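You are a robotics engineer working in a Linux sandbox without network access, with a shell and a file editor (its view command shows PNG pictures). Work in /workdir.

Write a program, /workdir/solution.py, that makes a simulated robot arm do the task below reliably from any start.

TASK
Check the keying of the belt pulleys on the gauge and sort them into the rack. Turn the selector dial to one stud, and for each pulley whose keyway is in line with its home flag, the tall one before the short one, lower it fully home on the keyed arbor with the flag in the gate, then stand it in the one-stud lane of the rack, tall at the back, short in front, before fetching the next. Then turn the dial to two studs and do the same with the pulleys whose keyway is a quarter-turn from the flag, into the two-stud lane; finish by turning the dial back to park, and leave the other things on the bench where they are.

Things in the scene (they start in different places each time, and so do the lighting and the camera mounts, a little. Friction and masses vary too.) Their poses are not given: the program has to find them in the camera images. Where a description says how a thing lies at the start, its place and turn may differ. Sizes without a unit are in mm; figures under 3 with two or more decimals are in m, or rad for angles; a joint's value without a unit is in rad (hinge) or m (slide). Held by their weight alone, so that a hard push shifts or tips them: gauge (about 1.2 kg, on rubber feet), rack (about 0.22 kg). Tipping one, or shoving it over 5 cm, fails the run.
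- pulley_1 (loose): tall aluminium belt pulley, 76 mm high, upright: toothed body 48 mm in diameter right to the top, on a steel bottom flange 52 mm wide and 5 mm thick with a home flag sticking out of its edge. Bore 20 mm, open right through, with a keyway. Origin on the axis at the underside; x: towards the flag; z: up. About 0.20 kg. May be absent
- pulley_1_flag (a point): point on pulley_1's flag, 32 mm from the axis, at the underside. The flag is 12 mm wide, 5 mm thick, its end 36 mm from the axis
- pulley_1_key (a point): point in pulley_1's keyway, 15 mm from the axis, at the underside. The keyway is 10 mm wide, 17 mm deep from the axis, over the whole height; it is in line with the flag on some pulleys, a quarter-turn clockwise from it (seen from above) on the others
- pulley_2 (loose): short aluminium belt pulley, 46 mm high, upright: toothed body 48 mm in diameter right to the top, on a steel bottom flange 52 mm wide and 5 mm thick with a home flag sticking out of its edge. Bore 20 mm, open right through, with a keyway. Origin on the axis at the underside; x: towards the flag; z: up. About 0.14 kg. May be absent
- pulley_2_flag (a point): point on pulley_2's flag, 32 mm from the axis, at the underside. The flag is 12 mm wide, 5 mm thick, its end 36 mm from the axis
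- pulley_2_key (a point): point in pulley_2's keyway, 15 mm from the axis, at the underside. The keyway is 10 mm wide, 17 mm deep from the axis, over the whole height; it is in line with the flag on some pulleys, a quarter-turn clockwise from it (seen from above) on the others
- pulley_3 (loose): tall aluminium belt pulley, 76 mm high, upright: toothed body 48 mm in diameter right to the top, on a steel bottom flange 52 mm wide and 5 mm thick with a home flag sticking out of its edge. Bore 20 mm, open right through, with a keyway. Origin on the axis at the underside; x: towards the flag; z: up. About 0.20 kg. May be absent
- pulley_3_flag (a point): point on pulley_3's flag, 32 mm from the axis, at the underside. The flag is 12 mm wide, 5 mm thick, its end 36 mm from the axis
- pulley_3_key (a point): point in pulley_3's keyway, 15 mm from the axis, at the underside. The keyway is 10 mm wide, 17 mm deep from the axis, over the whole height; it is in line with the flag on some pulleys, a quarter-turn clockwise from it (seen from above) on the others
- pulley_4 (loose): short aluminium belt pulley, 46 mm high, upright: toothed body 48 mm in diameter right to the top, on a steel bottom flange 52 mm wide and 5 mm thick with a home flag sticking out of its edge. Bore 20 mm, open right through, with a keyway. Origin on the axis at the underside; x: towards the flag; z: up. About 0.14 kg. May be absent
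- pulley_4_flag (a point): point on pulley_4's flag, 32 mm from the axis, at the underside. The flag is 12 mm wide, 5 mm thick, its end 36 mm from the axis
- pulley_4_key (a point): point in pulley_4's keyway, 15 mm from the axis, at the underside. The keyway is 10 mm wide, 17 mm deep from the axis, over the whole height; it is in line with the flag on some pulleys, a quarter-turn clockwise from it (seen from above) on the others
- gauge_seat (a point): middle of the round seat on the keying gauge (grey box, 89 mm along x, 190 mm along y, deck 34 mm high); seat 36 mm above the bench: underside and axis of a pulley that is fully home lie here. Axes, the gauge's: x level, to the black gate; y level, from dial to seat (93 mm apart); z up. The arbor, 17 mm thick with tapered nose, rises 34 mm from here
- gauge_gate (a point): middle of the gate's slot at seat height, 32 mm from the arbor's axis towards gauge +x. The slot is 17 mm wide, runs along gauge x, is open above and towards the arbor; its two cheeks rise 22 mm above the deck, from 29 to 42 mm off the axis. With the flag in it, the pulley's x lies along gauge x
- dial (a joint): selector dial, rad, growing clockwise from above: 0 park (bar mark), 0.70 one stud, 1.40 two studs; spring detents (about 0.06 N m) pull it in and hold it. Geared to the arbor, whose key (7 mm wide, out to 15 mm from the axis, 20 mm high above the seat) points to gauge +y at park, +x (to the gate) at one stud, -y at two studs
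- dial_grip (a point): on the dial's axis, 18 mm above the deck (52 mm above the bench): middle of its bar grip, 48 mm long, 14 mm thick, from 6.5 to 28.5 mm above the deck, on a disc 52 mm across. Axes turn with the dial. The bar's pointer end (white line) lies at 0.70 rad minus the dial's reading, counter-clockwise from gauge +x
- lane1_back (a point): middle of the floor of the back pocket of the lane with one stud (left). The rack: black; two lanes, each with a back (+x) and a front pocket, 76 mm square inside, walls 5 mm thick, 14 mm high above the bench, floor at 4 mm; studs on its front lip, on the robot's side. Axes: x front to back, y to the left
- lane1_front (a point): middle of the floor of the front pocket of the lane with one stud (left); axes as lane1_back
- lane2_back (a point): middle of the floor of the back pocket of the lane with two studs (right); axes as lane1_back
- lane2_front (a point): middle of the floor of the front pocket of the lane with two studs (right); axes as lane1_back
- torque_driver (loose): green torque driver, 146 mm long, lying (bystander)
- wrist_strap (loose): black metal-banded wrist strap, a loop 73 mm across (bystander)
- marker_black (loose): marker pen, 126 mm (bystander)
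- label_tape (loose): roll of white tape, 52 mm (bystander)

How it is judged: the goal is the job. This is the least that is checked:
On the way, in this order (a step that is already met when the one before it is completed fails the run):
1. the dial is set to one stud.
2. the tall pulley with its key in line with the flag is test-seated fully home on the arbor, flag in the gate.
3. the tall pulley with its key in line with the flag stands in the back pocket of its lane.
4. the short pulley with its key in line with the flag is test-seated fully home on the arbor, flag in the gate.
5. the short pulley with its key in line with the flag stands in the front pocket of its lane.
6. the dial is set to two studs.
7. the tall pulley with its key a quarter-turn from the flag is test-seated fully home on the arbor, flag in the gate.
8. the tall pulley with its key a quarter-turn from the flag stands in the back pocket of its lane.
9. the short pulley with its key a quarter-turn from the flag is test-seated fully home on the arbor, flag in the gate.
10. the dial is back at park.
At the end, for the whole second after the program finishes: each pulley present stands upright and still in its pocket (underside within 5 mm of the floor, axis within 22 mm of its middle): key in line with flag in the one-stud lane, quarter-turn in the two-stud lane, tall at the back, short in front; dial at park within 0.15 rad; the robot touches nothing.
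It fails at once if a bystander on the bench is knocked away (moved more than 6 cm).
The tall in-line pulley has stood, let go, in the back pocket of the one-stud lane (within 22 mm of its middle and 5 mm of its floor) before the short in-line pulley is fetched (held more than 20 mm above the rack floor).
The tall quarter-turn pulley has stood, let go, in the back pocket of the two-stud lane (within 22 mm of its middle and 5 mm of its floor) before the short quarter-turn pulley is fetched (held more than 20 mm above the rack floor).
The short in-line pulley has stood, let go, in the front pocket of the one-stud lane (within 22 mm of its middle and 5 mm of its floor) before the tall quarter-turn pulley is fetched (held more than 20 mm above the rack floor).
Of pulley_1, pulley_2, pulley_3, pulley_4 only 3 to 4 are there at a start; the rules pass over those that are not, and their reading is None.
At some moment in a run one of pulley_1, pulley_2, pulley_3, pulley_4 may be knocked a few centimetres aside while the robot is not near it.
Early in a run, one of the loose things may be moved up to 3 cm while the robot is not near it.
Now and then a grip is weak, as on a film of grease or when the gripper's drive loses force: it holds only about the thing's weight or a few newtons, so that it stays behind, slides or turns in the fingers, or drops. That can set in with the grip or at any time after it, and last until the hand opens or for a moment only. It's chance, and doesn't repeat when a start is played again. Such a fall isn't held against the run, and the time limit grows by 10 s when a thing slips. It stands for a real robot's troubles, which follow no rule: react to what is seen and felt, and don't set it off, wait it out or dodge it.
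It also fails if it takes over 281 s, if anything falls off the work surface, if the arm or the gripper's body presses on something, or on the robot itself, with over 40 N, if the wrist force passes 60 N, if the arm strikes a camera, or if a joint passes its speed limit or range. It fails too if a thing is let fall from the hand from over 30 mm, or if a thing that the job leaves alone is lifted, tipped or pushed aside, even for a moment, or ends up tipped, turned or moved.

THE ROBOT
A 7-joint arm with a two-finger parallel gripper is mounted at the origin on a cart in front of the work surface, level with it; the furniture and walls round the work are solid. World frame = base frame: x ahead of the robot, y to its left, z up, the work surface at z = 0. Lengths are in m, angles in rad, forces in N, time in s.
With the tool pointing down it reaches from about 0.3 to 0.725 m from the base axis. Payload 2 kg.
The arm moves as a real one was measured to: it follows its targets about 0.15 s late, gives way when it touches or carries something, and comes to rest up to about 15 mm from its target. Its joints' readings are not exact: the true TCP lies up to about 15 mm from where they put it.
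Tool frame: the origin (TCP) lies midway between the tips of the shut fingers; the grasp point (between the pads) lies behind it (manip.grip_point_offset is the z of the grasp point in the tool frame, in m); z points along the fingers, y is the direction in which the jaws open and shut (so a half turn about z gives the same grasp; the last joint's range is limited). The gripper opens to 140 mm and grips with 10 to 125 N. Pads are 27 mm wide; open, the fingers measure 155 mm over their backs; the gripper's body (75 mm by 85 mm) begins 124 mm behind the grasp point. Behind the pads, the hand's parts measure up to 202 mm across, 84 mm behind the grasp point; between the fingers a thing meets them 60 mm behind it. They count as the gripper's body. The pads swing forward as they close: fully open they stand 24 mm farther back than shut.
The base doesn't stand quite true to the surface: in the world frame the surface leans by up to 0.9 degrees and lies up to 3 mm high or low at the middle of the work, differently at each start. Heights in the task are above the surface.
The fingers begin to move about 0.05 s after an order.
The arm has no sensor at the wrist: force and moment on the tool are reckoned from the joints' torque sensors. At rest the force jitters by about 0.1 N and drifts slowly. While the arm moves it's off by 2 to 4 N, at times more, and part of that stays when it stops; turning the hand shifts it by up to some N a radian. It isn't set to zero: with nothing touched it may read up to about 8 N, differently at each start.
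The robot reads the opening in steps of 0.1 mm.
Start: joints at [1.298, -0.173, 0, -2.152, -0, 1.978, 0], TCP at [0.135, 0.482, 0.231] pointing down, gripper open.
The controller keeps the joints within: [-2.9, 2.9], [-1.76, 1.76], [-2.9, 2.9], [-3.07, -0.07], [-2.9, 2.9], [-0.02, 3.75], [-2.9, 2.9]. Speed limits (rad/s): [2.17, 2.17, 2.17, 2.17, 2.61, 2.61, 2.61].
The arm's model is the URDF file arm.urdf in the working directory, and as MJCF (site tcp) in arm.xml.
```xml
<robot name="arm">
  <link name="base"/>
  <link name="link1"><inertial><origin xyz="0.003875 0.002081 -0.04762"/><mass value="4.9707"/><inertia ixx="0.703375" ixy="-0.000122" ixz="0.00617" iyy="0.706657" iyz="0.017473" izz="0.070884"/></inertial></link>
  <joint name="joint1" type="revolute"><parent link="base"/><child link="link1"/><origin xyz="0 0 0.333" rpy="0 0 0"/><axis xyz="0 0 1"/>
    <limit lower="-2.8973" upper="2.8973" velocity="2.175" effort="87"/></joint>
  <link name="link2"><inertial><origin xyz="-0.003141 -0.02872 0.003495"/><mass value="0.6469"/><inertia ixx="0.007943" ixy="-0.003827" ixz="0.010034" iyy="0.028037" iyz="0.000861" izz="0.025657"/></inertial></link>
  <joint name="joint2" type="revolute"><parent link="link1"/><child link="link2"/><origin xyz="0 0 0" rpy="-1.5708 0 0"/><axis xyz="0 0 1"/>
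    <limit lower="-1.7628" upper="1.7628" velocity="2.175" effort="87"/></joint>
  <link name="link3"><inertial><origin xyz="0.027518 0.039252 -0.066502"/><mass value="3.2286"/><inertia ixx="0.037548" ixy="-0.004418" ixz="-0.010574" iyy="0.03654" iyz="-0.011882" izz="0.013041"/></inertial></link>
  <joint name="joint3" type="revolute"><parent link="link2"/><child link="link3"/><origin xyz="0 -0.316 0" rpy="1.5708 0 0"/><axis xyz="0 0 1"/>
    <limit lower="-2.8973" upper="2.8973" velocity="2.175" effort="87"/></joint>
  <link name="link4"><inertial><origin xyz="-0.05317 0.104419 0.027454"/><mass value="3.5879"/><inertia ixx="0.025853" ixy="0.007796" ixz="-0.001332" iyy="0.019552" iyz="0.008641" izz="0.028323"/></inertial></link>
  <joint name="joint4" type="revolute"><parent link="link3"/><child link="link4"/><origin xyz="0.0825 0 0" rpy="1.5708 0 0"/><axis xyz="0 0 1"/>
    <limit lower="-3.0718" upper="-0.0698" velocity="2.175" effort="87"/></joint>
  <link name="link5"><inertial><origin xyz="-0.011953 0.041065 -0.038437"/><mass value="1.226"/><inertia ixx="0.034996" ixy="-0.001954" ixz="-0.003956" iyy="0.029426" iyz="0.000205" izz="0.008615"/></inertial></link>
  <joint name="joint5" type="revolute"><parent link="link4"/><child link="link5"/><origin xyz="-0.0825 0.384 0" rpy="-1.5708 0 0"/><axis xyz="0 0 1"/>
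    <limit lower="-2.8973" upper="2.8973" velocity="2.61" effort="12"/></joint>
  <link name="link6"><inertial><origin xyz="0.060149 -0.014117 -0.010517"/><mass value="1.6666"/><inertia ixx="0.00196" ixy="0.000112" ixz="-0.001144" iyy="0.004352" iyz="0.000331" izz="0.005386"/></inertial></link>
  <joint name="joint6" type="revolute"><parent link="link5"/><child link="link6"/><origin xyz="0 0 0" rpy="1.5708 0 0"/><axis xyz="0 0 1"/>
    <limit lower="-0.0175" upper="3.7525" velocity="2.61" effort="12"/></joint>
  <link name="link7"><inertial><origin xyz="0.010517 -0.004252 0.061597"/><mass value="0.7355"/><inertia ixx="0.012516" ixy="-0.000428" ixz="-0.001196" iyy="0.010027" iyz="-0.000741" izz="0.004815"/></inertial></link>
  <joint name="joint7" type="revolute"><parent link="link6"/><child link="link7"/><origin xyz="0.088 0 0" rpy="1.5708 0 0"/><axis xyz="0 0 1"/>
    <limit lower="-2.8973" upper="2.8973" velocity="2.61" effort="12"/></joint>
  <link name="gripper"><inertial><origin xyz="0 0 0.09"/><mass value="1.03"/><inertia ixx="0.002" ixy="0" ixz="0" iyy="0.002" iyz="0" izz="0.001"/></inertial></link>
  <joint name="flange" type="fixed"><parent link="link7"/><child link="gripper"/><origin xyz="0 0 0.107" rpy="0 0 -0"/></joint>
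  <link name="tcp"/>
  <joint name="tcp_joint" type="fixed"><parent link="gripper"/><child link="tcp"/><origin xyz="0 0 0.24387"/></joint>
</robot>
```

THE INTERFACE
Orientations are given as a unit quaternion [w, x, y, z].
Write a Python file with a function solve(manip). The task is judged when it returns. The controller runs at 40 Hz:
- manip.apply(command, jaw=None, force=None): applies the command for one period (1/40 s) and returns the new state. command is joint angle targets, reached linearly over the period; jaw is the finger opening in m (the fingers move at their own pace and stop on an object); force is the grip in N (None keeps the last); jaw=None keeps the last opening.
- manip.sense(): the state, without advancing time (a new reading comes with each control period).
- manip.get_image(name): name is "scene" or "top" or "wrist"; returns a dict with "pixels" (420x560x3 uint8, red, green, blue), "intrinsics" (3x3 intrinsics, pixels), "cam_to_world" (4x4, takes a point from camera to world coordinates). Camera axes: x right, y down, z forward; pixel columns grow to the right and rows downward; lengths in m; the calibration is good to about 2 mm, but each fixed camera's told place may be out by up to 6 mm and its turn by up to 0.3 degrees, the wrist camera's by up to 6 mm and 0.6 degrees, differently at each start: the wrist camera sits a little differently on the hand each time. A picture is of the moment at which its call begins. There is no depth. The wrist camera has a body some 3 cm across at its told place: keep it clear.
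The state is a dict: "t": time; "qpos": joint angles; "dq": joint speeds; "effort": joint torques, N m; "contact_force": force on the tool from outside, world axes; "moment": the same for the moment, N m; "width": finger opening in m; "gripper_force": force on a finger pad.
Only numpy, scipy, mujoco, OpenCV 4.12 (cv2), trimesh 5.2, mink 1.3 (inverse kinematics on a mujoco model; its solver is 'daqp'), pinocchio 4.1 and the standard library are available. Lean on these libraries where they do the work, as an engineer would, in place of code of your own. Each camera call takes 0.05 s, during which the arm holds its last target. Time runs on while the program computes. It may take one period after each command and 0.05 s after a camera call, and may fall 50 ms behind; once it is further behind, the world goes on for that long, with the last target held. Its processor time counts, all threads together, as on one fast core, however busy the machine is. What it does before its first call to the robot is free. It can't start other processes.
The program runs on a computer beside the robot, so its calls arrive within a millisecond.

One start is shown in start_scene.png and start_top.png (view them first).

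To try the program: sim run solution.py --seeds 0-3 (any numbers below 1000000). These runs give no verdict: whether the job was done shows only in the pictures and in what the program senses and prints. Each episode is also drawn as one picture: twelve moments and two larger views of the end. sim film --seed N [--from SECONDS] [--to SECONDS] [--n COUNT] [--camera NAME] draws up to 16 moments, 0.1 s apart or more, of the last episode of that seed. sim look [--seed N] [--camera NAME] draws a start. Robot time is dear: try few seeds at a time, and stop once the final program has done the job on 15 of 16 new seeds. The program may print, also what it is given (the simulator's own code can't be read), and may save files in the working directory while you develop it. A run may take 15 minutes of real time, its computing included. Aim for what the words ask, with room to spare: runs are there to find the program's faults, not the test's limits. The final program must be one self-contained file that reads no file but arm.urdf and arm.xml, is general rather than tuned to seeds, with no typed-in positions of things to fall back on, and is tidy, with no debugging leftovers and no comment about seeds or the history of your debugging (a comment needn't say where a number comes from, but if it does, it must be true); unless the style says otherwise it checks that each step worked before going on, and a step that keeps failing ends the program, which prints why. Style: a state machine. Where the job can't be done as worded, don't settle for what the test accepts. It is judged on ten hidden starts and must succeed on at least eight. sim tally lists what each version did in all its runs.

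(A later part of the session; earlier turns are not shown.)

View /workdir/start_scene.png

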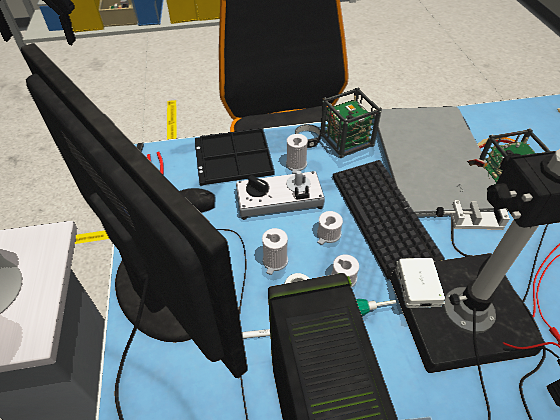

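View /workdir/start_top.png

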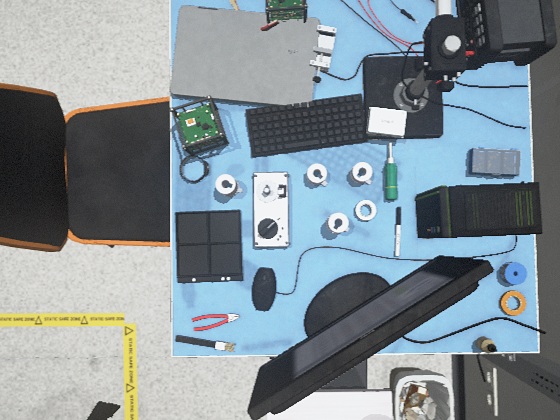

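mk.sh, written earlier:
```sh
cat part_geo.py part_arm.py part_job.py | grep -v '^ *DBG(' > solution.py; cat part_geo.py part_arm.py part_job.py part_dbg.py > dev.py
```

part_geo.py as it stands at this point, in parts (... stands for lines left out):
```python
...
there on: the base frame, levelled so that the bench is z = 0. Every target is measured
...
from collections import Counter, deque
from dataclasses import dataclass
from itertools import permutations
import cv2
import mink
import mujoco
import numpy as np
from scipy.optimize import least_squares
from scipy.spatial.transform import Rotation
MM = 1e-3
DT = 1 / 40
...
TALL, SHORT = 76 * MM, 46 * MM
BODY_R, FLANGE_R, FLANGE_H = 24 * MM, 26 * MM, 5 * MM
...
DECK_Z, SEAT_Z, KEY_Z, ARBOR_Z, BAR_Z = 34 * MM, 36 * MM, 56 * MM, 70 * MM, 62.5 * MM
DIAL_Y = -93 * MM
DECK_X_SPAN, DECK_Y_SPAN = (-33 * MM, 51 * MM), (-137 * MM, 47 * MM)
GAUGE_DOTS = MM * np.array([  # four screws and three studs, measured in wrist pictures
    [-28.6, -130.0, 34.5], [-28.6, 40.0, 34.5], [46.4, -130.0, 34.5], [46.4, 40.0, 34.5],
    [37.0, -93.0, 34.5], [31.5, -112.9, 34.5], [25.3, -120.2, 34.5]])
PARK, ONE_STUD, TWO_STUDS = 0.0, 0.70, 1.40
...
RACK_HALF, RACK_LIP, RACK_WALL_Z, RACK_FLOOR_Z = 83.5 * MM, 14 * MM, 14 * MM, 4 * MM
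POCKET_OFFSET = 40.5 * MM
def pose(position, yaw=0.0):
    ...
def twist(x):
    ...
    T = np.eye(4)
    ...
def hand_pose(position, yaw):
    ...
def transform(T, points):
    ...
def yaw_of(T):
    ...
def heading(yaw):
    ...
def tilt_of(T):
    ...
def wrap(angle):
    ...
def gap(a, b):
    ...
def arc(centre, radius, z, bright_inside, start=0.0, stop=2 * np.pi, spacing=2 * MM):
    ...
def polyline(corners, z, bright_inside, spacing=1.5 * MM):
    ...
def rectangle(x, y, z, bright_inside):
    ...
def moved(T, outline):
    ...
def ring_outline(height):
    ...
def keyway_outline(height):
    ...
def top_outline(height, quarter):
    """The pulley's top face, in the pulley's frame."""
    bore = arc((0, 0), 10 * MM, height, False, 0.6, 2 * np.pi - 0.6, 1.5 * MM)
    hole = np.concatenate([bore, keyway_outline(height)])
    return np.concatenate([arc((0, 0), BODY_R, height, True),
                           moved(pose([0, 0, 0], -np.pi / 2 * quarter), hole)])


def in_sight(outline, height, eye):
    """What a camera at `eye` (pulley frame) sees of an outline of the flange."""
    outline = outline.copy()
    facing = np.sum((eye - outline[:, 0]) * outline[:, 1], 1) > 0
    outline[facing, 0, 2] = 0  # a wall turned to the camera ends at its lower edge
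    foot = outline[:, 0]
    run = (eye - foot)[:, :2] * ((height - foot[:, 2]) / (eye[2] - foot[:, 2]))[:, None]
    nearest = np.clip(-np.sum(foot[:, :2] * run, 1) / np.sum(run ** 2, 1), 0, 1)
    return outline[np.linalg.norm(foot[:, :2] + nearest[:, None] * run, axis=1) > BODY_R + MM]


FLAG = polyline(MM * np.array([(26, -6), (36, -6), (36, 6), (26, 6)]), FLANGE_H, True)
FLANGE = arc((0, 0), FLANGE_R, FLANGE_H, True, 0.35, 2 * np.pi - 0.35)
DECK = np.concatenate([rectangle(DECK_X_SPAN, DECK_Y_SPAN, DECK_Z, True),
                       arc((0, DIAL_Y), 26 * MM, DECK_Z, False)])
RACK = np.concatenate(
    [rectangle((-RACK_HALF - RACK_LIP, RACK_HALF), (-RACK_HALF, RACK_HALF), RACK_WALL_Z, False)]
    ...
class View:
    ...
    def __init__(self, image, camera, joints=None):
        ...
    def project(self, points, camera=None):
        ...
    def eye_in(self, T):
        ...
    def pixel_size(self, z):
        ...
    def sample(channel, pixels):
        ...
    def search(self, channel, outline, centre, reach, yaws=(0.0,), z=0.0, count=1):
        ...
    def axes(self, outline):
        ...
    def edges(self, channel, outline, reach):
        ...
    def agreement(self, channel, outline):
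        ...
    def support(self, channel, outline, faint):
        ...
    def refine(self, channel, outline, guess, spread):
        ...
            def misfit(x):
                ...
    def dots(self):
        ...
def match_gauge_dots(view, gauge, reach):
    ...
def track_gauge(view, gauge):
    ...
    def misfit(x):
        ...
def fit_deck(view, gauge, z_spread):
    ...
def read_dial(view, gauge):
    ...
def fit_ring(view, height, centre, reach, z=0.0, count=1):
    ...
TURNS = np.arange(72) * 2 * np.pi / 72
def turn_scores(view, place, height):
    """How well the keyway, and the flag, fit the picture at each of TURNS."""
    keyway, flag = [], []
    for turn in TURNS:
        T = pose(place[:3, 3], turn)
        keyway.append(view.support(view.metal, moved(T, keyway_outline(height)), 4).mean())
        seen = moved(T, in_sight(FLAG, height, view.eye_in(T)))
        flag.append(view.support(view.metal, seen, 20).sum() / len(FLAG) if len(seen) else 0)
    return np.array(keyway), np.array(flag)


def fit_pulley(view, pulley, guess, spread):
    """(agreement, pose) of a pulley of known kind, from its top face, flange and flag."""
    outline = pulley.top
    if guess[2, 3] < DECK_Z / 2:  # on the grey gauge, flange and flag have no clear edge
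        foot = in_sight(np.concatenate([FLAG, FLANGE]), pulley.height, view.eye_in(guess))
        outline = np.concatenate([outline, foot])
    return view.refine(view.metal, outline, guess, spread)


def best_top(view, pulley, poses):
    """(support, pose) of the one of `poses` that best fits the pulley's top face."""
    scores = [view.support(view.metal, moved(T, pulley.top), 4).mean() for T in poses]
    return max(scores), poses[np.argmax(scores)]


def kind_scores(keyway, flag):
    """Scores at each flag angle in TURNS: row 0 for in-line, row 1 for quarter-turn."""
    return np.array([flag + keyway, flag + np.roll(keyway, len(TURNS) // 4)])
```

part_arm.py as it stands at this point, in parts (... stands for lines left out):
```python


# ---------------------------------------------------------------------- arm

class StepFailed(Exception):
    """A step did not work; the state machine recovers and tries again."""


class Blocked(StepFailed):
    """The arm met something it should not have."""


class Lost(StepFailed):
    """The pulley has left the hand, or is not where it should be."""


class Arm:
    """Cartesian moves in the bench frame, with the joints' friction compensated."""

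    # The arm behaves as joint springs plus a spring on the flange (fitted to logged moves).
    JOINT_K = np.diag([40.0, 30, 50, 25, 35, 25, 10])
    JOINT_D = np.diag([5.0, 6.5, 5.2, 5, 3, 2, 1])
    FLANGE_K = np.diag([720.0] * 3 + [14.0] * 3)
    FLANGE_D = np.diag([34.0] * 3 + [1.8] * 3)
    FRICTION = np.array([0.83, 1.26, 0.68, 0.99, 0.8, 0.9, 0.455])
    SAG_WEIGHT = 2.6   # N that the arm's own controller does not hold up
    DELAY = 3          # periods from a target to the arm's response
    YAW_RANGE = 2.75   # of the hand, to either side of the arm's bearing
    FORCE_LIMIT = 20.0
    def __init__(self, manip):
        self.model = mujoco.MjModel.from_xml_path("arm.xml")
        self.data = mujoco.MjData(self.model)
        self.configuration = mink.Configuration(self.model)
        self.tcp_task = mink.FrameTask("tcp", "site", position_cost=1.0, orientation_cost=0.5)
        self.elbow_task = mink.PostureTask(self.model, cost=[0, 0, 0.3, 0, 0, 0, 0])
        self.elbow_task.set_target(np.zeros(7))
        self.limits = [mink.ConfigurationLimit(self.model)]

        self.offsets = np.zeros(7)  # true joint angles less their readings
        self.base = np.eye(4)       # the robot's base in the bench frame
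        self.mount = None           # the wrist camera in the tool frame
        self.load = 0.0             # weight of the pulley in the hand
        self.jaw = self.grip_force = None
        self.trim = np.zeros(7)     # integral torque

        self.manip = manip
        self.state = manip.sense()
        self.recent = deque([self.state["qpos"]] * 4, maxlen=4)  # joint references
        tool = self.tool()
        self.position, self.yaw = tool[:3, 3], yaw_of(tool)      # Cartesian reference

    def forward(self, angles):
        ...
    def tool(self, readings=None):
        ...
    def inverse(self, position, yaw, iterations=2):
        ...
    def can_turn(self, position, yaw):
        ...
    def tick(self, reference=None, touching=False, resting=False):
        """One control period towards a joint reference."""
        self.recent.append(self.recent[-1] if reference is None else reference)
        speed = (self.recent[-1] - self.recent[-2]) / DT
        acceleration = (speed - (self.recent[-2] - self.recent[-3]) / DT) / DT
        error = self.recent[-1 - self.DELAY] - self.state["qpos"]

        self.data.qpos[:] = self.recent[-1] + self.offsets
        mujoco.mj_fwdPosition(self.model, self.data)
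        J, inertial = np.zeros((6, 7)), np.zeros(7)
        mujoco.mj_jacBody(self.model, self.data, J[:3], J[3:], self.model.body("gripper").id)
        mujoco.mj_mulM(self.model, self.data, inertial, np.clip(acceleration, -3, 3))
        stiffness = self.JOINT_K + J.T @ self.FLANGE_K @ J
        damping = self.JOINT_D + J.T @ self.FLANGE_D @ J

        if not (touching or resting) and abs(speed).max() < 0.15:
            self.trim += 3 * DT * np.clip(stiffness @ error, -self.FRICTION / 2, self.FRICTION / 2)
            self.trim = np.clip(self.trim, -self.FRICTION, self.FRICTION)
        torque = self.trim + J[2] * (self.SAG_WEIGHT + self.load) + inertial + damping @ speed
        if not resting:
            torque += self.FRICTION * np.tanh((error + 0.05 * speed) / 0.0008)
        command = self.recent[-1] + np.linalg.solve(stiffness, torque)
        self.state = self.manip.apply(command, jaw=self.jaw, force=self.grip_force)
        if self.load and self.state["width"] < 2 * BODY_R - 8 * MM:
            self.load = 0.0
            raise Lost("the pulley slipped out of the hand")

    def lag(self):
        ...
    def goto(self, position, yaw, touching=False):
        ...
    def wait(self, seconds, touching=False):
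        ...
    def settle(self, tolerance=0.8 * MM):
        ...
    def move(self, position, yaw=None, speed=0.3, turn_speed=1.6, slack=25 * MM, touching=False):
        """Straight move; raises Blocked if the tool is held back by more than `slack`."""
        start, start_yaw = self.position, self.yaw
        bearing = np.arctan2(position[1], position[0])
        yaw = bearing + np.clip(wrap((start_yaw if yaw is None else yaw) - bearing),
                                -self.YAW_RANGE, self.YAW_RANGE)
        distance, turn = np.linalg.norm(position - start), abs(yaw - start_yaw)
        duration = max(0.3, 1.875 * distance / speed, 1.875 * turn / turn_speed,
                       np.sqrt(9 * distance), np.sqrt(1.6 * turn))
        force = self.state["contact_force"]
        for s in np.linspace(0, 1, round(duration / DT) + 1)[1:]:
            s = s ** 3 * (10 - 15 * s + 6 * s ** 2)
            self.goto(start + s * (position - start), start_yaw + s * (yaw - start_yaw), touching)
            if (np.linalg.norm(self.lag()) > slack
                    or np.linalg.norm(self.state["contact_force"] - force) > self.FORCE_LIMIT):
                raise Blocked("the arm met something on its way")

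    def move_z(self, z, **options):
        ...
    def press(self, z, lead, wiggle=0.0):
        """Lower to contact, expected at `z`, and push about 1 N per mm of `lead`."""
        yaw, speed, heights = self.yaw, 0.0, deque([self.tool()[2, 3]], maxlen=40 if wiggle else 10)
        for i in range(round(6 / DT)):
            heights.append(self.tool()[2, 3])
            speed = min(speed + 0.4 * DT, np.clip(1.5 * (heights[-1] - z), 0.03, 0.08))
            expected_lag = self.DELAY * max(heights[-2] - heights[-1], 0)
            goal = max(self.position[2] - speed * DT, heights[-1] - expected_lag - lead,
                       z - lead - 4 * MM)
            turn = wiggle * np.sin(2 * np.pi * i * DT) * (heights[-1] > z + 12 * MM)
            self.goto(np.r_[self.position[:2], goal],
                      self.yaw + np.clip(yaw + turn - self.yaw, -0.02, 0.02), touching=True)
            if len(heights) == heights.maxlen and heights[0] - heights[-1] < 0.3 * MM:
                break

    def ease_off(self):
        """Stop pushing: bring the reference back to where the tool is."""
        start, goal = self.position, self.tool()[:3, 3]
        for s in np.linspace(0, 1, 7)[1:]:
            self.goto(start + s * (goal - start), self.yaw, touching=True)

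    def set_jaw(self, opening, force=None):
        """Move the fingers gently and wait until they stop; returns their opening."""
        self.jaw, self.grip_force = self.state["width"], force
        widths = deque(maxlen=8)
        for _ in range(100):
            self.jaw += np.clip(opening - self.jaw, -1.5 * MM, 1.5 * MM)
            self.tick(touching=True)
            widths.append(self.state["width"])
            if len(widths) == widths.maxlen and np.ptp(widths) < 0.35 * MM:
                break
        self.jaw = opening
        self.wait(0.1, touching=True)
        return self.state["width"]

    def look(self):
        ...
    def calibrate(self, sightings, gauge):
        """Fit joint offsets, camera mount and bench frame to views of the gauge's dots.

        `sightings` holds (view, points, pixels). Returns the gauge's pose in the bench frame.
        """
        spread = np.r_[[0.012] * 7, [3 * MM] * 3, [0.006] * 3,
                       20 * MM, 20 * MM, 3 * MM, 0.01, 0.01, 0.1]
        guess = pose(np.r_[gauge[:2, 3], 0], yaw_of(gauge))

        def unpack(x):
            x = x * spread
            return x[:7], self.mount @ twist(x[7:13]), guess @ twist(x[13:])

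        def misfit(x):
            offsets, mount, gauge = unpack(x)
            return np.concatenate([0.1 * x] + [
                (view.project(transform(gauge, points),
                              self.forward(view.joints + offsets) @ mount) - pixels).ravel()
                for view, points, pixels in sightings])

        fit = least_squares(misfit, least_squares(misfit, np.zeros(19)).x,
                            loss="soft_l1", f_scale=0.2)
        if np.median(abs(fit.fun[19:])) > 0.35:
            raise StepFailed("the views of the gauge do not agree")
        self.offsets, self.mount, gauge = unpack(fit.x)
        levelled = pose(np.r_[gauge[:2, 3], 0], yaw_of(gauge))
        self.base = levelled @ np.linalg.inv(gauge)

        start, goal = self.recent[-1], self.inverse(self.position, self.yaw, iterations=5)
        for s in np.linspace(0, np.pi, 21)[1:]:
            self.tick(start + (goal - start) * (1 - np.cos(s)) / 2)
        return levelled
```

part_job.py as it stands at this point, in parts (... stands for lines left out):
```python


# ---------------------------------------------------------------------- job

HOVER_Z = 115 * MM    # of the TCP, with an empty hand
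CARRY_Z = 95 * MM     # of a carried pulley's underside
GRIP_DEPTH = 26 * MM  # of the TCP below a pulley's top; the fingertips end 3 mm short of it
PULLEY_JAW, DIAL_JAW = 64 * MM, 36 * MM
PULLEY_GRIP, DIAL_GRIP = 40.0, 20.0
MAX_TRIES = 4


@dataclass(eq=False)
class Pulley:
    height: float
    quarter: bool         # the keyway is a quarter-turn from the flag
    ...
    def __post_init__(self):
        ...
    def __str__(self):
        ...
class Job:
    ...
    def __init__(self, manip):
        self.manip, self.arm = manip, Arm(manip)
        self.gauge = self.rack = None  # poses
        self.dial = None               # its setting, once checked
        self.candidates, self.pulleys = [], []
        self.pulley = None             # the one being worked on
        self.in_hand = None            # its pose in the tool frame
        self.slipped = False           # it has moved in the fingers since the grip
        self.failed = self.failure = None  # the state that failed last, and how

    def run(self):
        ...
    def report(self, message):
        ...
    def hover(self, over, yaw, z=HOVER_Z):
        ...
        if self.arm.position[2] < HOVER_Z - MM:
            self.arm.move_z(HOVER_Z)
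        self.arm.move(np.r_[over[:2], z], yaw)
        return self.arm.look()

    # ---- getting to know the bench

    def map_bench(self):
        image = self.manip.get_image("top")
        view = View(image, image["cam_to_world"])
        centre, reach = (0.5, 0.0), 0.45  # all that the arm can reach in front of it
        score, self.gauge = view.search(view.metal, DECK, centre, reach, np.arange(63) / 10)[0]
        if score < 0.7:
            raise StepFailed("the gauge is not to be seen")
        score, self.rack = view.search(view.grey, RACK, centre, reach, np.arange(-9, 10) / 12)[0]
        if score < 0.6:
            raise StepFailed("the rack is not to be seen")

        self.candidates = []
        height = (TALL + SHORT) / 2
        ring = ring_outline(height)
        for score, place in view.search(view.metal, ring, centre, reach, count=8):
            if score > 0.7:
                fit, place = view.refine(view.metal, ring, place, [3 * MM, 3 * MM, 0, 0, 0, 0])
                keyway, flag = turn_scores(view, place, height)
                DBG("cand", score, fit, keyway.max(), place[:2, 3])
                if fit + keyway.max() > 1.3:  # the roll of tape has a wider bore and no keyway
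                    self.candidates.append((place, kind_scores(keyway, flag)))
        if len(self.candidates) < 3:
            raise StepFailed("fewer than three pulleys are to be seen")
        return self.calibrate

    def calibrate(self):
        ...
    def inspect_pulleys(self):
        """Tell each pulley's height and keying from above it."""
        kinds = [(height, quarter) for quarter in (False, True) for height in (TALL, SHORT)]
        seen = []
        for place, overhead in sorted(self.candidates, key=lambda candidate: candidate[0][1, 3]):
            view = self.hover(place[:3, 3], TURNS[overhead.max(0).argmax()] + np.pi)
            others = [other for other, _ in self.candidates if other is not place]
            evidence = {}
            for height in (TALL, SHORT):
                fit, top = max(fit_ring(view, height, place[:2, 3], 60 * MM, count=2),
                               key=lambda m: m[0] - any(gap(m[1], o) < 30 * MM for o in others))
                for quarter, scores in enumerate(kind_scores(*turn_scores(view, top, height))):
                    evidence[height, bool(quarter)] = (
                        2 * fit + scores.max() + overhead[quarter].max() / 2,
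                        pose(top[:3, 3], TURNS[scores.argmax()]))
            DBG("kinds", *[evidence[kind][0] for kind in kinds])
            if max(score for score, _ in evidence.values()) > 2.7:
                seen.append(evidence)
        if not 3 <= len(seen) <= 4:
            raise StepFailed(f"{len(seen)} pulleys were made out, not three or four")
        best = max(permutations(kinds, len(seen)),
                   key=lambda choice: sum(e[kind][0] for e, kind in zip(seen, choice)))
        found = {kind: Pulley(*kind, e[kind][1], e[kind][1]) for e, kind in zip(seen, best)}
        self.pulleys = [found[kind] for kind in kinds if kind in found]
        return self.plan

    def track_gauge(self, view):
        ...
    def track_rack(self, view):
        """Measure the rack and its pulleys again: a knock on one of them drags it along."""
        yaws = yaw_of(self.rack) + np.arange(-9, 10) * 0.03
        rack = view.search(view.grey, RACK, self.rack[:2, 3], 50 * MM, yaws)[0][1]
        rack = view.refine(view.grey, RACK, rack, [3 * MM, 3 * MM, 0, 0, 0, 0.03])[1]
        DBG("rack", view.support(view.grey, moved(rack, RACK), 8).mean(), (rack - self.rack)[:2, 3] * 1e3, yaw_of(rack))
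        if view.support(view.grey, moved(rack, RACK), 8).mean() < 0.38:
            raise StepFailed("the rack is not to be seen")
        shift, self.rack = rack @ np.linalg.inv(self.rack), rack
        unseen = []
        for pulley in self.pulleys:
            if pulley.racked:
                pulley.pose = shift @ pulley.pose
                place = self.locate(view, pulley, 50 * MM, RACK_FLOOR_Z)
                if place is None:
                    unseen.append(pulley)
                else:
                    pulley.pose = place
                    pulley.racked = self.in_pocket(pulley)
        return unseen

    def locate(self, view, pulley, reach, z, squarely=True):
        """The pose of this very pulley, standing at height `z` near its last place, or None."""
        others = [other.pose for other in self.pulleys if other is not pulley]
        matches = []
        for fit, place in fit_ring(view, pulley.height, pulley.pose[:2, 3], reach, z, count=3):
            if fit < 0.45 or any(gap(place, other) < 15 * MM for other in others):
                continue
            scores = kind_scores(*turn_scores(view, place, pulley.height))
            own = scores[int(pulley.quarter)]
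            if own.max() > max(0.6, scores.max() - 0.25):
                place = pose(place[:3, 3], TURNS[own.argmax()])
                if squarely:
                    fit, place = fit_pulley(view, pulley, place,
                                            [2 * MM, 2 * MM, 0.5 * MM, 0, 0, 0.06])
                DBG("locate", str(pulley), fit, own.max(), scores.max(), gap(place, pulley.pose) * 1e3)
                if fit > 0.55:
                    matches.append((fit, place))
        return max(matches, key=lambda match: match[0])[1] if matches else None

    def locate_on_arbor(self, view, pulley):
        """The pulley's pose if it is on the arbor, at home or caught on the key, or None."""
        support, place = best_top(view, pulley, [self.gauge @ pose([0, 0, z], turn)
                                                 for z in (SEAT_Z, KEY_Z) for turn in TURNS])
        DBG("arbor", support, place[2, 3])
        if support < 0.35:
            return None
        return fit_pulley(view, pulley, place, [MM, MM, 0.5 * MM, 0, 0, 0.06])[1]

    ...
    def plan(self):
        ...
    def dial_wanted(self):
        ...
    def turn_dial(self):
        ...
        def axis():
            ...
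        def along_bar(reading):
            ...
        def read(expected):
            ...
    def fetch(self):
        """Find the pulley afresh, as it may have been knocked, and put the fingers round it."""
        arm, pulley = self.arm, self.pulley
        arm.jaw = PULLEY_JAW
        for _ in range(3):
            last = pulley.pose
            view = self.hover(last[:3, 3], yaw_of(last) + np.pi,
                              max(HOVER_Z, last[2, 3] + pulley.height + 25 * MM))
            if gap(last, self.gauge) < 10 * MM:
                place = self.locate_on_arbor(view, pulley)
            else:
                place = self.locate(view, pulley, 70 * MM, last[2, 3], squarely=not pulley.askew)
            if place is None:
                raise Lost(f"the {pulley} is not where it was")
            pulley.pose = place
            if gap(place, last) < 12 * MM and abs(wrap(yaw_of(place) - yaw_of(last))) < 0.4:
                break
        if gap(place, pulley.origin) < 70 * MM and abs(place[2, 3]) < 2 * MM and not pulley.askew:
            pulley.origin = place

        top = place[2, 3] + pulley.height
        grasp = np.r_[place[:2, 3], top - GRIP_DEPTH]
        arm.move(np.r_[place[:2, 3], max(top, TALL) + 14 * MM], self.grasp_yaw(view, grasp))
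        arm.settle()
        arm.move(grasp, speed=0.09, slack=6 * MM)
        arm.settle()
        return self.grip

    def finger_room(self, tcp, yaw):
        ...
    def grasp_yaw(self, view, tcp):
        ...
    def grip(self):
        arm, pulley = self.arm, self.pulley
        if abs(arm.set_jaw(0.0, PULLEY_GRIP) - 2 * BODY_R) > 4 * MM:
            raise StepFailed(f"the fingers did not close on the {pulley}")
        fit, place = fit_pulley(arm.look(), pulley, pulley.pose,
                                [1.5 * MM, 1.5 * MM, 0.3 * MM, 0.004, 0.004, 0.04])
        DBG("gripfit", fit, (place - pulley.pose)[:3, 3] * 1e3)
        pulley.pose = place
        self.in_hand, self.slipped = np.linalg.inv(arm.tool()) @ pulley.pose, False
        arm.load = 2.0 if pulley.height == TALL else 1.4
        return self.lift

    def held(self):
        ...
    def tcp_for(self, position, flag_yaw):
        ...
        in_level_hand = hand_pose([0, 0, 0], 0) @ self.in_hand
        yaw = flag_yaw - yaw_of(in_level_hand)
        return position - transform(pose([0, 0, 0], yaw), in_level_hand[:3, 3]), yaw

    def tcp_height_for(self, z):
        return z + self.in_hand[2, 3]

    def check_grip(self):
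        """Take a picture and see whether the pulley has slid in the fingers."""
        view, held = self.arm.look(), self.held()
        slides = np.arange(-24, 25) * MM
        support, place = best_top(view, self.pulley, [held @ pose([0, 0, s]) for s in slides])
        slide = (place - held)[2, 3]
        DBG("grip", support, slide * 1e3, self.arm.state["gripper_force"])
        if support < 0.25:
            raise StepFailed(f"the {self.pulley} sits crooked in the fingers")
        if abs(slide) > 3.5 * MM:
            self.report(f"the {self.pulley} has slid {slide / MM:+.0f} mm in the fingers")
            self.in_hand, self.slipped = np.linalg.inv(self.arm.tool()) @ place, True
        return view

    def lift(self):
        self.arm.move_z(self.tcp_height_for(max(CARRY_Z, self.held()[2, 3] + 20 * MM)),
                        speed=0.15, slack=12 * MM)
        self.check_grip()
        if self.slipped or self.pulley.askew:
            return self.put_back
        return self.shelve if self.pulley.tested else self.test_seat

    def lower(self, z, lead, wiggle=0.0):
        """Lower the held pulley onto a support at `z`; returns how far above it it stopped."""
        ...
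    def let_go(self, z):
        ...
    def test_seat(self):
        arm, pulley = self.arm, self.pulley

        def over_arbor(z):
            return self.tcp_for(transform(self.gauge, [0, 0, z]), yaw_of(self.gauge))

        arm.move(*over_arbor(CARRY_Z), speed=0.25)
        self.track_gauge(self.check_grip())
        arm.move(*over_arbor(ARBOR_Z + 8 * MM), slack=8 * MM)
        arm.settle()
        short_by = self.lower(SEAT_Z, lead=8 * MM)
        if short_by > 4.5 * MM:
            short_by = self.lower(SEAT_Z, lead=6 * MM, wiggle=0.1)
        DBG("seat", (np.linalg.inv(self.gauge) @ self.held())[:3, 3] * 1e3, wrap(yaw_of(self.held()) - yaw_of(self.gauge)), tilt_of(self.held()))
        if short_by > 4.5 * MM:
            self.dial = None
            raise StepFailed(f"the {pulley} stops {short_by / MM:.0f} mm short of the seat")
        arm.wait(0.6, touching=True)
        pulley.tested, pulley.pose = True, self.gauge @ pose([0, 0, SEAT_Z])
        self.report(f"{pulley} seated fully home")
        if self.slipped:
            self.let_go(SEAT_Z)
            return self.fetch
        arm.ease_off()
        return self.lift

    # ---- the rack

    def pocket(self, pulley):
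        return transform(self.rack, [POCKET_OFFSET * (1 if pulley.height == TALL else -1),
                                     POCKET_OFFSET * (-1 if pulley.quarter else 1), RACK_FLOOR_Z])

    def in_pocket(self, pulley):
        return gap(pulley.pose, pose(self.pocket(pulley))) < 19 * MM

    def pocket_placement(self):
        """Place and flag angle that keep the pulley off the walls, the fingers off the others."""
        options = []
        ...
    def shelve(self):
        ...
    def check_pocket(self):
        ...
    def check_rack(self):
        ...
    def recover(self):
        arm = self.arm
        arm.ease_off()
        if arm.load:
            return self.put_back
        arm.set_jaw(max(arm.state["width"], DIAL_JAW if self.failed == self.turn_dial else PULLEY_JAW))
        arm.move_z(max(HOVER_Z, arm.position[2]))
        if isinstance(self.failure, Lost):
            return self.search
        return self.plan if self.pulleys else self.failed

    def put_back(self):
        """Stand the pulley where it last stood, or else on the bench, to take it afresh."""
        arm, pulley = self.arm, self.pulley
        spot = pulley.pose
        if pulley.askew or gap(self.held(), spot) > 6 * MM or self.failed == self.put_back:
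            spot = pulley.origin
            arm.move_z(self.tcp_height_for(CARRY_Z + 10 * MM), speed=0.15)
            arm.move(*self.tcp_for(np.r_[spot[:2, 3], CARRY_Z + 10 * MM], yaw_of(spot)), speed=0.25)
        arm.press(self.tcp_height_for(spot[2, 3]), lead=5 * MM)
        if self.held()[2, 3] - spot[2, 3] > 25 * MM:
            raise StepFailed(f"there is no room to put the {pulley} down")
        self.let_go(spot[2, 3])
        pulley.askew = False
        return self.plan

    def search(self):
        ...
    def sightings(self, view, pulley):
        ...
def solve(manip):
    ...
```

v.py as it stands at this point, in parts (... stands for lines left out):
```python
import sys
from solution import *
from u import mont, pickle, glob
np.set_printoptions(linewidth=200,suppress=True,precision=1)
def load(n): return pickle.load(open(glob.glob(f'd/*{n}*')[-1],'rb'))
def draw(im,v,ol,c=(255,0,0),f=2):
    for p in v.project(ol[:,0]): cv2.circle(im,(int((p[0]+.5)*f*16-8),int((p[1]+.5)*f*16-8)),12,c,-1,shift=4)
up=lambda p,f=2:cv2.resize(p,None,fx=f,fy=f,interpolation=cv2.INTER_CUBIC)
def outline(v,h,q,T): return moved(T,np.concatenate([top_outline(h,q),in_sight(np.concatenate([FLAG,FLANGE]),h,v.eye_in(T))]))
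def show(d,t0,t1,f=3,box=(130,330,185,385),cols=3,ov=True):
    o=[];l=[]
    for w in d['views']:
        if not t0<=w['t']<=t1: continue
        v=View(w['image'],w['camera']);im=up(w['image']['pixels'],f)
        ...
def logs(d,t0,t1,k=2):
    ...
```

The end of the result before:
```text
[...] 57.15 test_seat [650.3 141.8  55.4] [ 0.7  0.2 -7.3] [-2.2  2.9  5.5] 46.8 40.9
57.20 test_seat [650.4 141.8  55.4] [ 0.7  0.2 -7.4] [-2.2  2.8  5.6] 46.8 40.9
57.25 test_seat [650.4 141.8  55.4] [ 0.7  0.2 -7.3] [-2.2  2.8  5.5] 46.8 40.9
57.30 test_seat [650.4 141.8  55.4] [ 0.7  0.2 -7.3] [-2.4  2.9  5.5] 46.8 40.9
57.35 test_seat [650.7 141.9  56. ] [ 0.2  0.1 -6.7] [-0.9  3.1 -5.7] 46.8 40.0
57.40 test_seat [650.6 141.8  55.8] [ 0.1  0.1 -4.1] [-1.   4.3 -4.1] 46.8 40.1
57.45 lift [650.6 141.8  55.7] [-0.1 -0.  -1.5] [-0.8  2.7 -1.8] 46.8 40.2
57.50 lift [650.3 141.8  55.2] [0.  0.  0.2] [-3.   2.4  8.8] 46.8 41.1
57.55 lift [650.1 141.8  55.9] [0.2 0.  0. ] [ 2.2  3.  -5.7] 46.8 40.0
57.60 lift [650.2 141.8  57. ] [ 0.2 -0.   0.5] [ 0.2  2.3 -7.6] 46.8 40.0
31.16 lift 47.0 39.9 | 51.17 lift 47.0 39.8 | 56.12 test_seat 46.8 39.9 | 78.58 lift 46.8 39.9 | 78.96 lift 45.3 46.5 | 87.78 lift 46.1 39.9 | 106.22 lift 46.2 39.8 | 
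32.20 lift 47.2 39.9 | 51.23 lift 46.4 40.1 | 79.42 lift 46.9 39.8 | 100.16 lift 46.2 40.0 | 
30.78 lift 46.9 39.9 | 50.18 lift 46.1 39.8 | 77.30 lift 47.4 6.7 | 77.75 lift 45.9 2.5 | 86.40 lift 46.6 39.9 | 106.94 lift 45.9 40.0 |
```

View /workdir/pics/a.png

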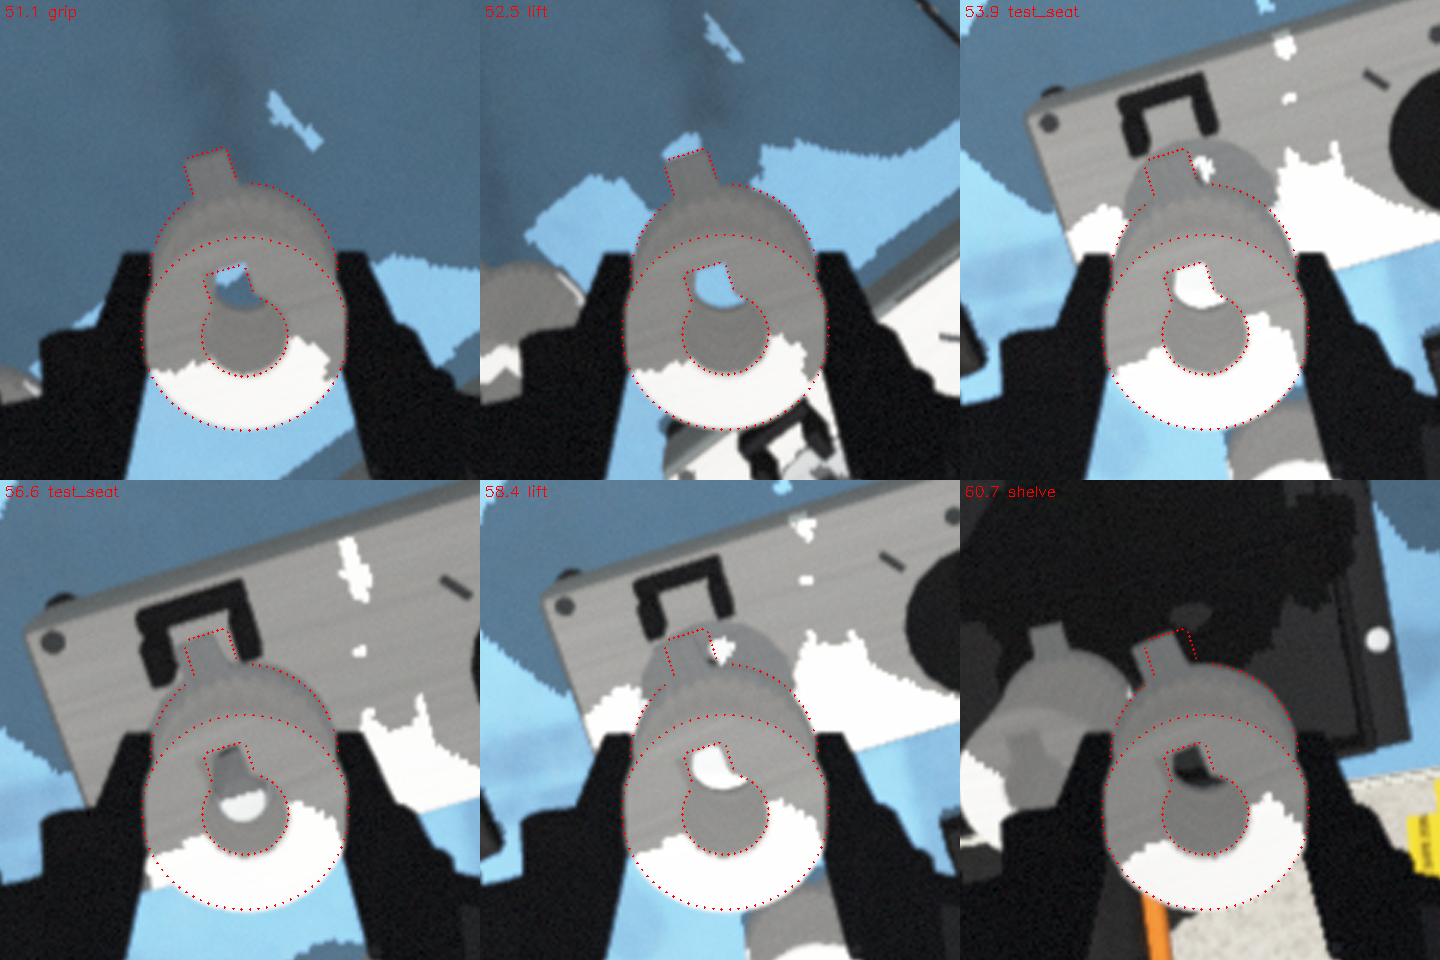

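```bash
cd /workdir; python - <<'E'
def rep(s,a,b):
    assert a in s,a
    return s.replace(a,b)
def between(s,a,b,new):
    i=s.index(a);j=s.index(b,i);return s[:i]+new+s[j:]
s=open('part_geo.py').read()
s=between(s,"def in_sight(","DECK = ",'''def flag_outline(height, eye):
    """What a camera at `eye` (pulley frame) sees of the flag past the pulley's body."""
    foot = FLAG[:, 0]
    run = (eye - foot)[:, :2] * (height - FLANGE_H) / (eye[2] - FLANGE_H)
    nearest = np.clip(-np.sum(foot[:, :2] * run, 1) / np.sum(run ** 2, 1), 0, 1)
    return FLAG[np.linalg.norm(foot[:, :2] + nearest[:, None] * run, axis=1) > BODY_R + MM]


FLAG = polyline(MM * np.array([(26, -6), (36, -6), (36, 6), (26, 6)]), FLANGE_H / 2, True)
''')
s=rep(s,"in_sight(FLAG, height, view.eye_in(T))","flag_outline(height, view.eye_in(T))")
s=between(s,"def fit_pulley(","def kind_scores",'''def fit_pulley(view, pulley, guess):
    """(agreement, pose) of a standing pulley of known kind, from its top face and flag."""
    outline = pulley.top
    if guess[2, 3] < DECK_Z / 2:  # on the grey gauge the flag has no clear edge
        outline = np.concatenate([outline, flag_outline(pulley.height, view.eye_in(guess))])
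    return view.refine(view.metal, outline, guess, [2 * MM, 2 * MM, 0, 0, 0, 0.08])


def best_top(view, pulley, poses):
    """(support, pose, outline) for the one of `poses` that best fits the pulley's top face.

    The far side of the rim is left out, as what lies behind it may be brighter than it.
    """
    top, eye = pulley.top, view.eye_in(poses[len(poses) // 2])[:2]
    scores, outlines = [], []
    for T in poses:
        eye = view.eye_in(T)[:2]
        inner = np.linalg.norm(top[:, 0, :2], axis=1) < BODY_R - MM
        outlines.append(top[inner | (top[:, 1, :2] @ eye > 0.3 * np.linalg.norm(eye))])
        scores.append(view.support(view.metal, moved(T, outlines[-1]), 4).mean())
    best = np.argmax(scores)
    return scores[best], poses[best], outlines[best]


'''.replace("    top, eye = pulley.top, view.eye_in(poses[len(poses) // 2])[:2]\n    scores, outlines = [], []\n","    top, scores, outlines = pulley.top, [], []\n    inner = np.linalg.norm(top[:, 0, :2], axis=1) < BODY_R - MM\n").replace("        inner = np.linalg.norm(top[:, 0, :2], axis=1) < BODY_R - MM\n",""))
open('part_geo.py','w').write(s)

s=open('part_arm.py').read()
s=rep(s,'''        if self.load and self.state["width"] < 2 * BODY_R - 8 * MM:
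            self.load = 0.0
            raise Lost("the pulley slipped out of the hand")
''','''        if self.load:
            self.feel_grip()

    def take_load(self, weight):
        self.load, self.held_width, self.slipped = weight, self.state["width"], False

    def feel_grip(self):
        """Squeeze harder as soon as the pulley shifts in the fingers or their force fades."""
        if self.state["width"] < self.held_width - 7 * MM:
            self.load = 0.0
            raise Lost("the pulley slipped out of the hand")
        if (abs(self.state["width"] - self.held_width) > 0.55 * MM
                or self.state["gripper_force"] < WEAK_GRIP):
            self.grip_force, self.slipped = FIRM_GRIP, True
''')
s=rep(s,'''        self.jaw = self.grip_force = None
''','''        self.held_width = None      # the opening when it was gripped
        self.slipped = False        # that grip has since given way, if only a little
        self.jaw = self.grip_force = None
''')
s=rep(s,'''            goal = max(self.position[2] - speed * DT, heights[-1] - expected_lag - lead,
                       z - lead - 4 * MM)
''','''            floor = max(heights[-1] - expected_lag - lead, z - lead - 4 * MM)
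            goal = np.clip(floor, self.position[2] - speed * DT, self.position[2])
''')
s=between(s,"        start, goal = self.position, self.tool()[:3, 3]","    def set_jaw",'''        start, goal = self.position, self.tool()[:3, 3]
        for s in smooth_steps(0.35):
            self.goto(start + s * (goal - start), self.yaw, touching=True)

''')
s=rep(s,'''        for s in np.linspace(0, 1, round(duration / DT) + 1)[1:]:
            s = s ** 3 * (10 - 15 * s + 6 * s ** 2)
''','''        for s in smooth_steps(duration):
''')
s=rep(s,'''        for s in np.linspace(0, np.pi, 21)[1:]:
            self.tick(start + (goal - start) * (1 - np.cos(s)) / 2)
''','''        for s in smooth_steps(0.5):
            self.tick(start + s * (goal - start))
''')
s=rep(s,'''class Arm:''','''def smooth_steps(duration):
    """Minimum-jerk progress from 0 to 1, one value for each control period."""
    s = np.linspace(0, 1, round(duration / DT) + 1)[1:]
    return s ** 3 * (10 - 15 * s + 6 * s ** 2)


class Arm:''')
s=rep(s,'''class StepFailed(''','''PULLEY_GRIP, FIRM_GRIP, DIAL_GRIP = 40.0, 110.0, 20.0
WEAK_GRIP = 25.0  # a pad force below this, on a pulley, means the drive has lost force


class StepFailed(''')
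open('part_arm.py','w').write(s)

s=open('part_job.py').read()
s=rep(s,"GRIP_DEPTH = 26 * MM  # of the TCP below a pulley's top; the fingertips end 3 mm short of it\n","GRIP_DEPTH = {TALL: 42 * MM, SHORT: 27 * MM}  # of the TCP below a pulley's top\n")
s=rep(s,"PULLEY_GRIP, DIAL_GRIP = 40.0, 20.0\n","KNOCK_REACH = 90 * MM  # how far from its last place a pulley is looked for at first\n")
s=rep(s,"top - GRIP_DEPTH]","top - GRIP_DEPTH[pulley.height]]")
s=rep(s,"        self.slipped = False           # it has moved in the fingers since the grip\n","")
s=rep(s,"        self.gauge = self.rack = None  # poses\n","        self.start = self.arm.position, self.arm.yaw  # out of the overhead camera's view\n        self.gauge = self.rack = None  # poses\n")
s=rep(s,'''    def map_bench(self):
''','''    def map_bench(self):
        if self.failed:
            self.arm.move(*self.start)
            self.arm.settle()
''')
s=between(s,"            others = [other for other, _ in","        best = max(permutations",'''            others = [other for other, _ in self.candidates if other is not place]
            evidence = {}
            for height in (TALL, SHORT):
                for fit, top in fit_ring(view, height, place[:2, 3], KNOCK_REACH, count=3):
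                    if any(gap(top, other) < 30 * MM for other in others):
                        continue
                    for quarter, scores in enumerate(kind_scores(*turn_scores(view, top, height))):
                        score = 2 * fit + scores.max() + overhead[quarter].max() / 2
                        if score > evidence.get((height, quarter), (0, None))[0]:
                            evidence[height, quarter] = score, pose(top[:3, 3], TURNS[scores.argmax()])
            DBG("kinds", *[evidence.get(kind, [0])[0] for kind in kinds])
            if len(evidence) == len(kinds) and max(e[0] for e in evidence.values()) > 3.2:
                seen.append(evidence)
        if not 3 <= len(seen) <= 4 or (len(seen) < len(self.candidates) and not self.failed):
            raise StepFailed(f"{len(seen)} of {len(self.candidates)} pulleys were made out")
''')
s=rep(s,'''                    fit, place = fit_pulley(view, pulley, place,
                                            [2 * MM, 2 * MM, 0.5 * MM, 0, 0, 0.06])
''','''                    fit, place = fit_pulley(view, pulley, place)
''')
s=rep(s,"matches.append((fit, place))","matches.append((fit + own.max() / 2, place))")
s=rep(s,"support, place = best_top(view, pulley, [self.gauge @ pose([0, 0, z], turn)\n                                                 for z in (SEAT_Z, KEY_Z) for turn in TURNS])","support, place, _ = best_top(view, pulley, [self.gauge @ pose([0, 0, z], turn)\n                                                    for z in (SEAT_Z, KEY_Z) for turn in TURNS])")
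s=rep(s,"fit_pulley(view, pulley, place, [MM, MM, 0.5 * MM, 0, 0, 0.06])[1]","fit_pulley(view, pulley, place)[1]")
s=rep(s,"pulley, 70 * MM, last[2, 3]","pulley, KNOCK_REACH, last[2, 3]")
s=rep(s,'''            pulley.pose = place
            if gap(place, last)''','''            pulley.pose = place
            DBG("at", place[:3, 3] * 1e3, yaw_of(place))
            if gap(place, last)''')
s=rep(s,"if gap(place, pulley.origin) < 70 * MM and abs(place[2, 3]) < 2 * MM and not pulley.askew:","if place[2, 3] < 2 * MM and not (pulley.askew or self.on_rack(place)):")
s=between(s,"        fit, place = fit_pulley(arm.look()","        return self.lift",'''        fit, place = fit_pulley(arm.look(), pulley, pulley.pose)
        DBG("gripfit", fit, (place - pulley.pose)[:3, 3] * 1e3, wrap(yaw_of(place) - yaw_of(pulley.pose)), (np.linalg.inv(arm.tool()) @ place)[:3, 3] * 1e3)
        pulley.pose, self.in_hand = place, np.linalg.inv(arm.tool()) @ place
        if arm.state["gripper_force"] < WEAK_GRIP:
            raise StepFailed(f"the grip on the {pulley} is weak")
        arm.take_load(2.0 if pulley.height == TALL else 1.4)
''')
s=between(s,"    def check_grip","    def lift",'''    def check_grip(self):
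        """Take a picture and see whether the pulley has slid or turned in the fingers."""
        view, held = self.arm.look(), self.held()
        slides = np.arange(-42, 25, 2) * MM
        support, place, outline = best_top(view, self.pulley, [
            held @ pose([0, 0, slide], turn) for slide in slides for turn in (0, -0.25, 0.25)])
        if support < 0.3:
            raise StepFailed(f"the {self.pulley} sits crooked in the fingers")
        place = view.refine(view.metal, outline, place, [0, 0, 4 * MM, 0, 0, 0.1])[1]
        change = np.linalg.inv(held) @ place
        DBG("grip", support, change[2, 3] * 1e3, yaw_of(change), self.arm.state["gripper_force"], self.arm.state["width"] * 1e3)
        if abs(change[2, 3]) > 2.5 * MM or abs(yaw_of(change)) > 0.1:
            self.report(f"the {self.pulley} has slid {change[2, 3] / MM:+.0f} mm and turned "
                        f"{yaw_of(change):+.2f} rad in the fingers")
            self.in_hand = self.in_hand @ change
            self.arm.grip_force, self.arm.slipped = FIRM_GRIP, True
        return view

''')
s=rep(s,"self.slipped or self.pulley.askew","self.arm.slipped or self.pulley.askew")
s=rep(s,"        if self.slipped:","        if arm.slipped:")
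s=rep(s,'''    def in_pocket(''','''    def on_rack(self, place):
        return abs(transform(np.linalg.inv(self.rack), place[:3, 3])).max() < RACK_HALF + RACK_LIP

    def in_pocket(''')
s=between(s,"        arm = self.arm\n        arm.ease_off()\n        if arm.load","    def put_back",'''        arm = self.arm
        if isinstance(self.failure, Lost):  # the fingers may be over its bore: up, then open
            arm.move_z(max(HOVER_Z, arm.position[2] + 20 * MM))
            arm.set_jaw(PULLEY_JAW)
            return self.search
        arm.ease_off()
        if arm.load:
            return self.put_back
        arm.set_jaw(DIAL_JAW if self.failed == self.turn_dial else PULLEY_JAW)
        arm.move_z(max(HOVER_Z, arm.position[2]))
        return self.plan if self.pulleys else self.map_bench

''')
open('part_job.py','w').write(s)
s=open('v.py').read()
s=rep(s,"in_sight(np.concatenate([FLAG,FLANGE]),h,v.eye_in(T))","flag_outline(h,v.eye_in(T))")
open('v.py','w').write(s)
E
sh mk.sh; python -c "
from v import *
for n in (53235,54880,51435):
  d=load(n)
  print(n,[(w['pulley'][2][:2,3]*1e3) for w in d['views'] if w['st']=='grip'],[p[2][:2,3]*1e3 for p in [w for w in d['views'] if w['st']=='turn_dial'][0]['pulleys']])
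"; time sim run dev.py --seeds 3-6 > o1.txt; grep -v '^              ' o1.txt
```

```text
53235 [array([692.4, -86.2]), array([618.8,  24.6]), array([711.3,  19.1]), array([712. ,  18.1]), array([645.7, 261.1])] [array([692.3, -86.1]), array([619. ,  24.9]), array([711.1,  19.4]), array([646. , 261.3])]
54880 [array([705.2, -74.7]), array([643.4, 292.1]), array([541.1,  41.3]), array([703.4,  18.8])] [array([705.1, -74.5]), array([643.4, 292.1]), array([579. , -15.7]), array([703.3,  18.9])]
51435 [array([585. ,   2.3]), array([673.8,  27.3]), array([704.7, -58.9]), array([704.9, -59.3]), array([643.6, 271.9])] [array([585. ,   2.2]), array([673.8,  27.2]), array([704.8, -59. ]), array([670. , 240.2])]
seed 3: ran (128.6 s, 3.0 s of it while the program computed)
  peaks (forces smoothed over 0.04 s; joint_speed as a share of its limit): {'wrist_N': 9.36, 'joint_speed': 0.72}
  printed:
      26.9 s  dial set to 0.70 (reads 0.69)
      37.3 s  tall in-line pulley seated fully home
      45.7 s  tall in-line pulley stands in its pocket
      56.3 s  short in-line pulley seated fully home
      66.0 s  short in-line pulley stands in its pocket
      73.8 s  dial set to 1.40 (reads 1.37)
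      85.3 s  tall quarter-turn pulley seated fully home
      94.6 s  tall quarter-turn pulley stands in its pocket
     106.6 s  short quarter-turn pulley seated fully home
     116.0 s  short quarter-turn pulley stands in its pocket
     125.0 s  dial set to 0.00 (reads 0.01)
     126.7 s  done: 4 pulleys tested and racked, dial at park
    saved d/r_51254.pk offsets [ -2.   1.  -2.  -7.  24.   3. -19.] tilt [-21.6   2. ]
seed 4: ran (141.63 s, 3.01 s of it while the program computed)
  peaks (forces smoothed over 0.04 s; joint_speed as a share of its limit): {'wrist_N': 9.02, 'joint_speed': 0.72}
  printed:
      26.7 s  dial set to 0.70 (reads 0.70)
      31.6 s  grip failed: the grip on the tall in-line pulley is weak
      43.4 s  tall in-line pulley seated fully home
      52.0 s  tall in-line pulley stands in its pocket
      63.5 s  short in-line pulley seated fully home
      73.3 s  short in-line pulley stands in its pocket
      81.1 s  dial set to 1.40 (reads 1.38)
      91.5 s  tall quarter-turn pulley seated fully home
     100.8 s  tall quarter-turn pulley stands in its pocket
     111.7 s  the short quarter-turn pulley has slid +4 mm and turned -0.04 rad in the fingers
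     112.3 s  short quarter-turn pulley seated fully home
     128.7 s  short quarter-turn pulley stands in its pocket
     138.1 s  dial set to 0.00 (reads 0.03)
     139.8 s  done: 4 pulleys tested and racked, dial at park
    saved d/r_54602.pk offsets [ -3.   4.   4.  -4.  25.   3. -17.] tilt [2.3 5.6]
seed 5: ran (132.51 s, 3.08 s of it while the program computed)
  peaks (forces smoothed over 0.04 s; joint_speed as a share of its limit): {'wrist_N': 7.45, 'joint_speed': 0.72}
  printed:
      27.4 s  dial set to 0.70 (reads 0.70)
      38.3 s  tall in-line pulley seated fully home
      46.8 s  tall in-line pulley stands in its pocket
      60.0 s  short in-line pulley seated fully home
      69.7 s  short in-line pulley stands in its pocket
      77.5 s  dial set to 1.40 (reads 1.38)
      87.8 s  tall quarter-turn pulley seated fully home
      97.1 s  tall quarter-turn pulley stands in its pocket
     109.7 s  short quarter-turn pulley seated fully home
     118.9 s  short quarter-turn pulley stands in its pocket
     129.0 s  dial set to 0.00 (reads 0.02)
     130.6 s  done: 4 pulleys tested and racked, dial at park
    saved d/r_50877.pk offsets [ -3.  -1.  -3.  -6.  24.   3. -24.] tilt [ -8.9 -15. ]
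seed 6: ran (119.89 s, 2.87 s of it while the program computed)
  peaks (forces smoothed over 0.04 s; joint_speed as a share of its limit): {'wrist_N': 8.24, 'joint_speed': 0.62}
  printed:
      25.1 s  dial set to 0.70 (reads 0.68)
      26.7 s  fetch failed: the tall in-line pulley is not where it was
      35.8 s  found the tall in-line pulley again
      48.5 s  tall in-line pulley seated fully home
      56.8 s  tall in-line pulley stands in its pocket
      69.7 s  short in-line pulley seated fully home
      79.4 s  short in-line pulley stands in its pocket
      87.0 s  dial set to 1.40 (reads 1.38)
      97.9 s  short quarter-turn pulley seated fully home
     107.4 s  short quarter-turn pulley stands in its pocket
     116.5 s  dial set to 0.00 (reads 0.02)
     118.2 s  done: 3 pulleys tested and racked, dial at park
    saved d/r_53113.pk offsets [ -3.   1.  10.  -8.  26.   3. -21.] tilt [8.2 1.7]
seed 3 drawn, picture: /workdir/pics/film_15_3.png
seed 4 drawn, picture: /workdir/pics/film_15_4.png
seed 5 drawn, picture: /workdir/pics/film_15_5.png
seed 6 drawn, picture: /workdir/pics/film_15_6.png
4 run

real	5m0.956s
user	0m0.030s
sys	0m0.005s
```

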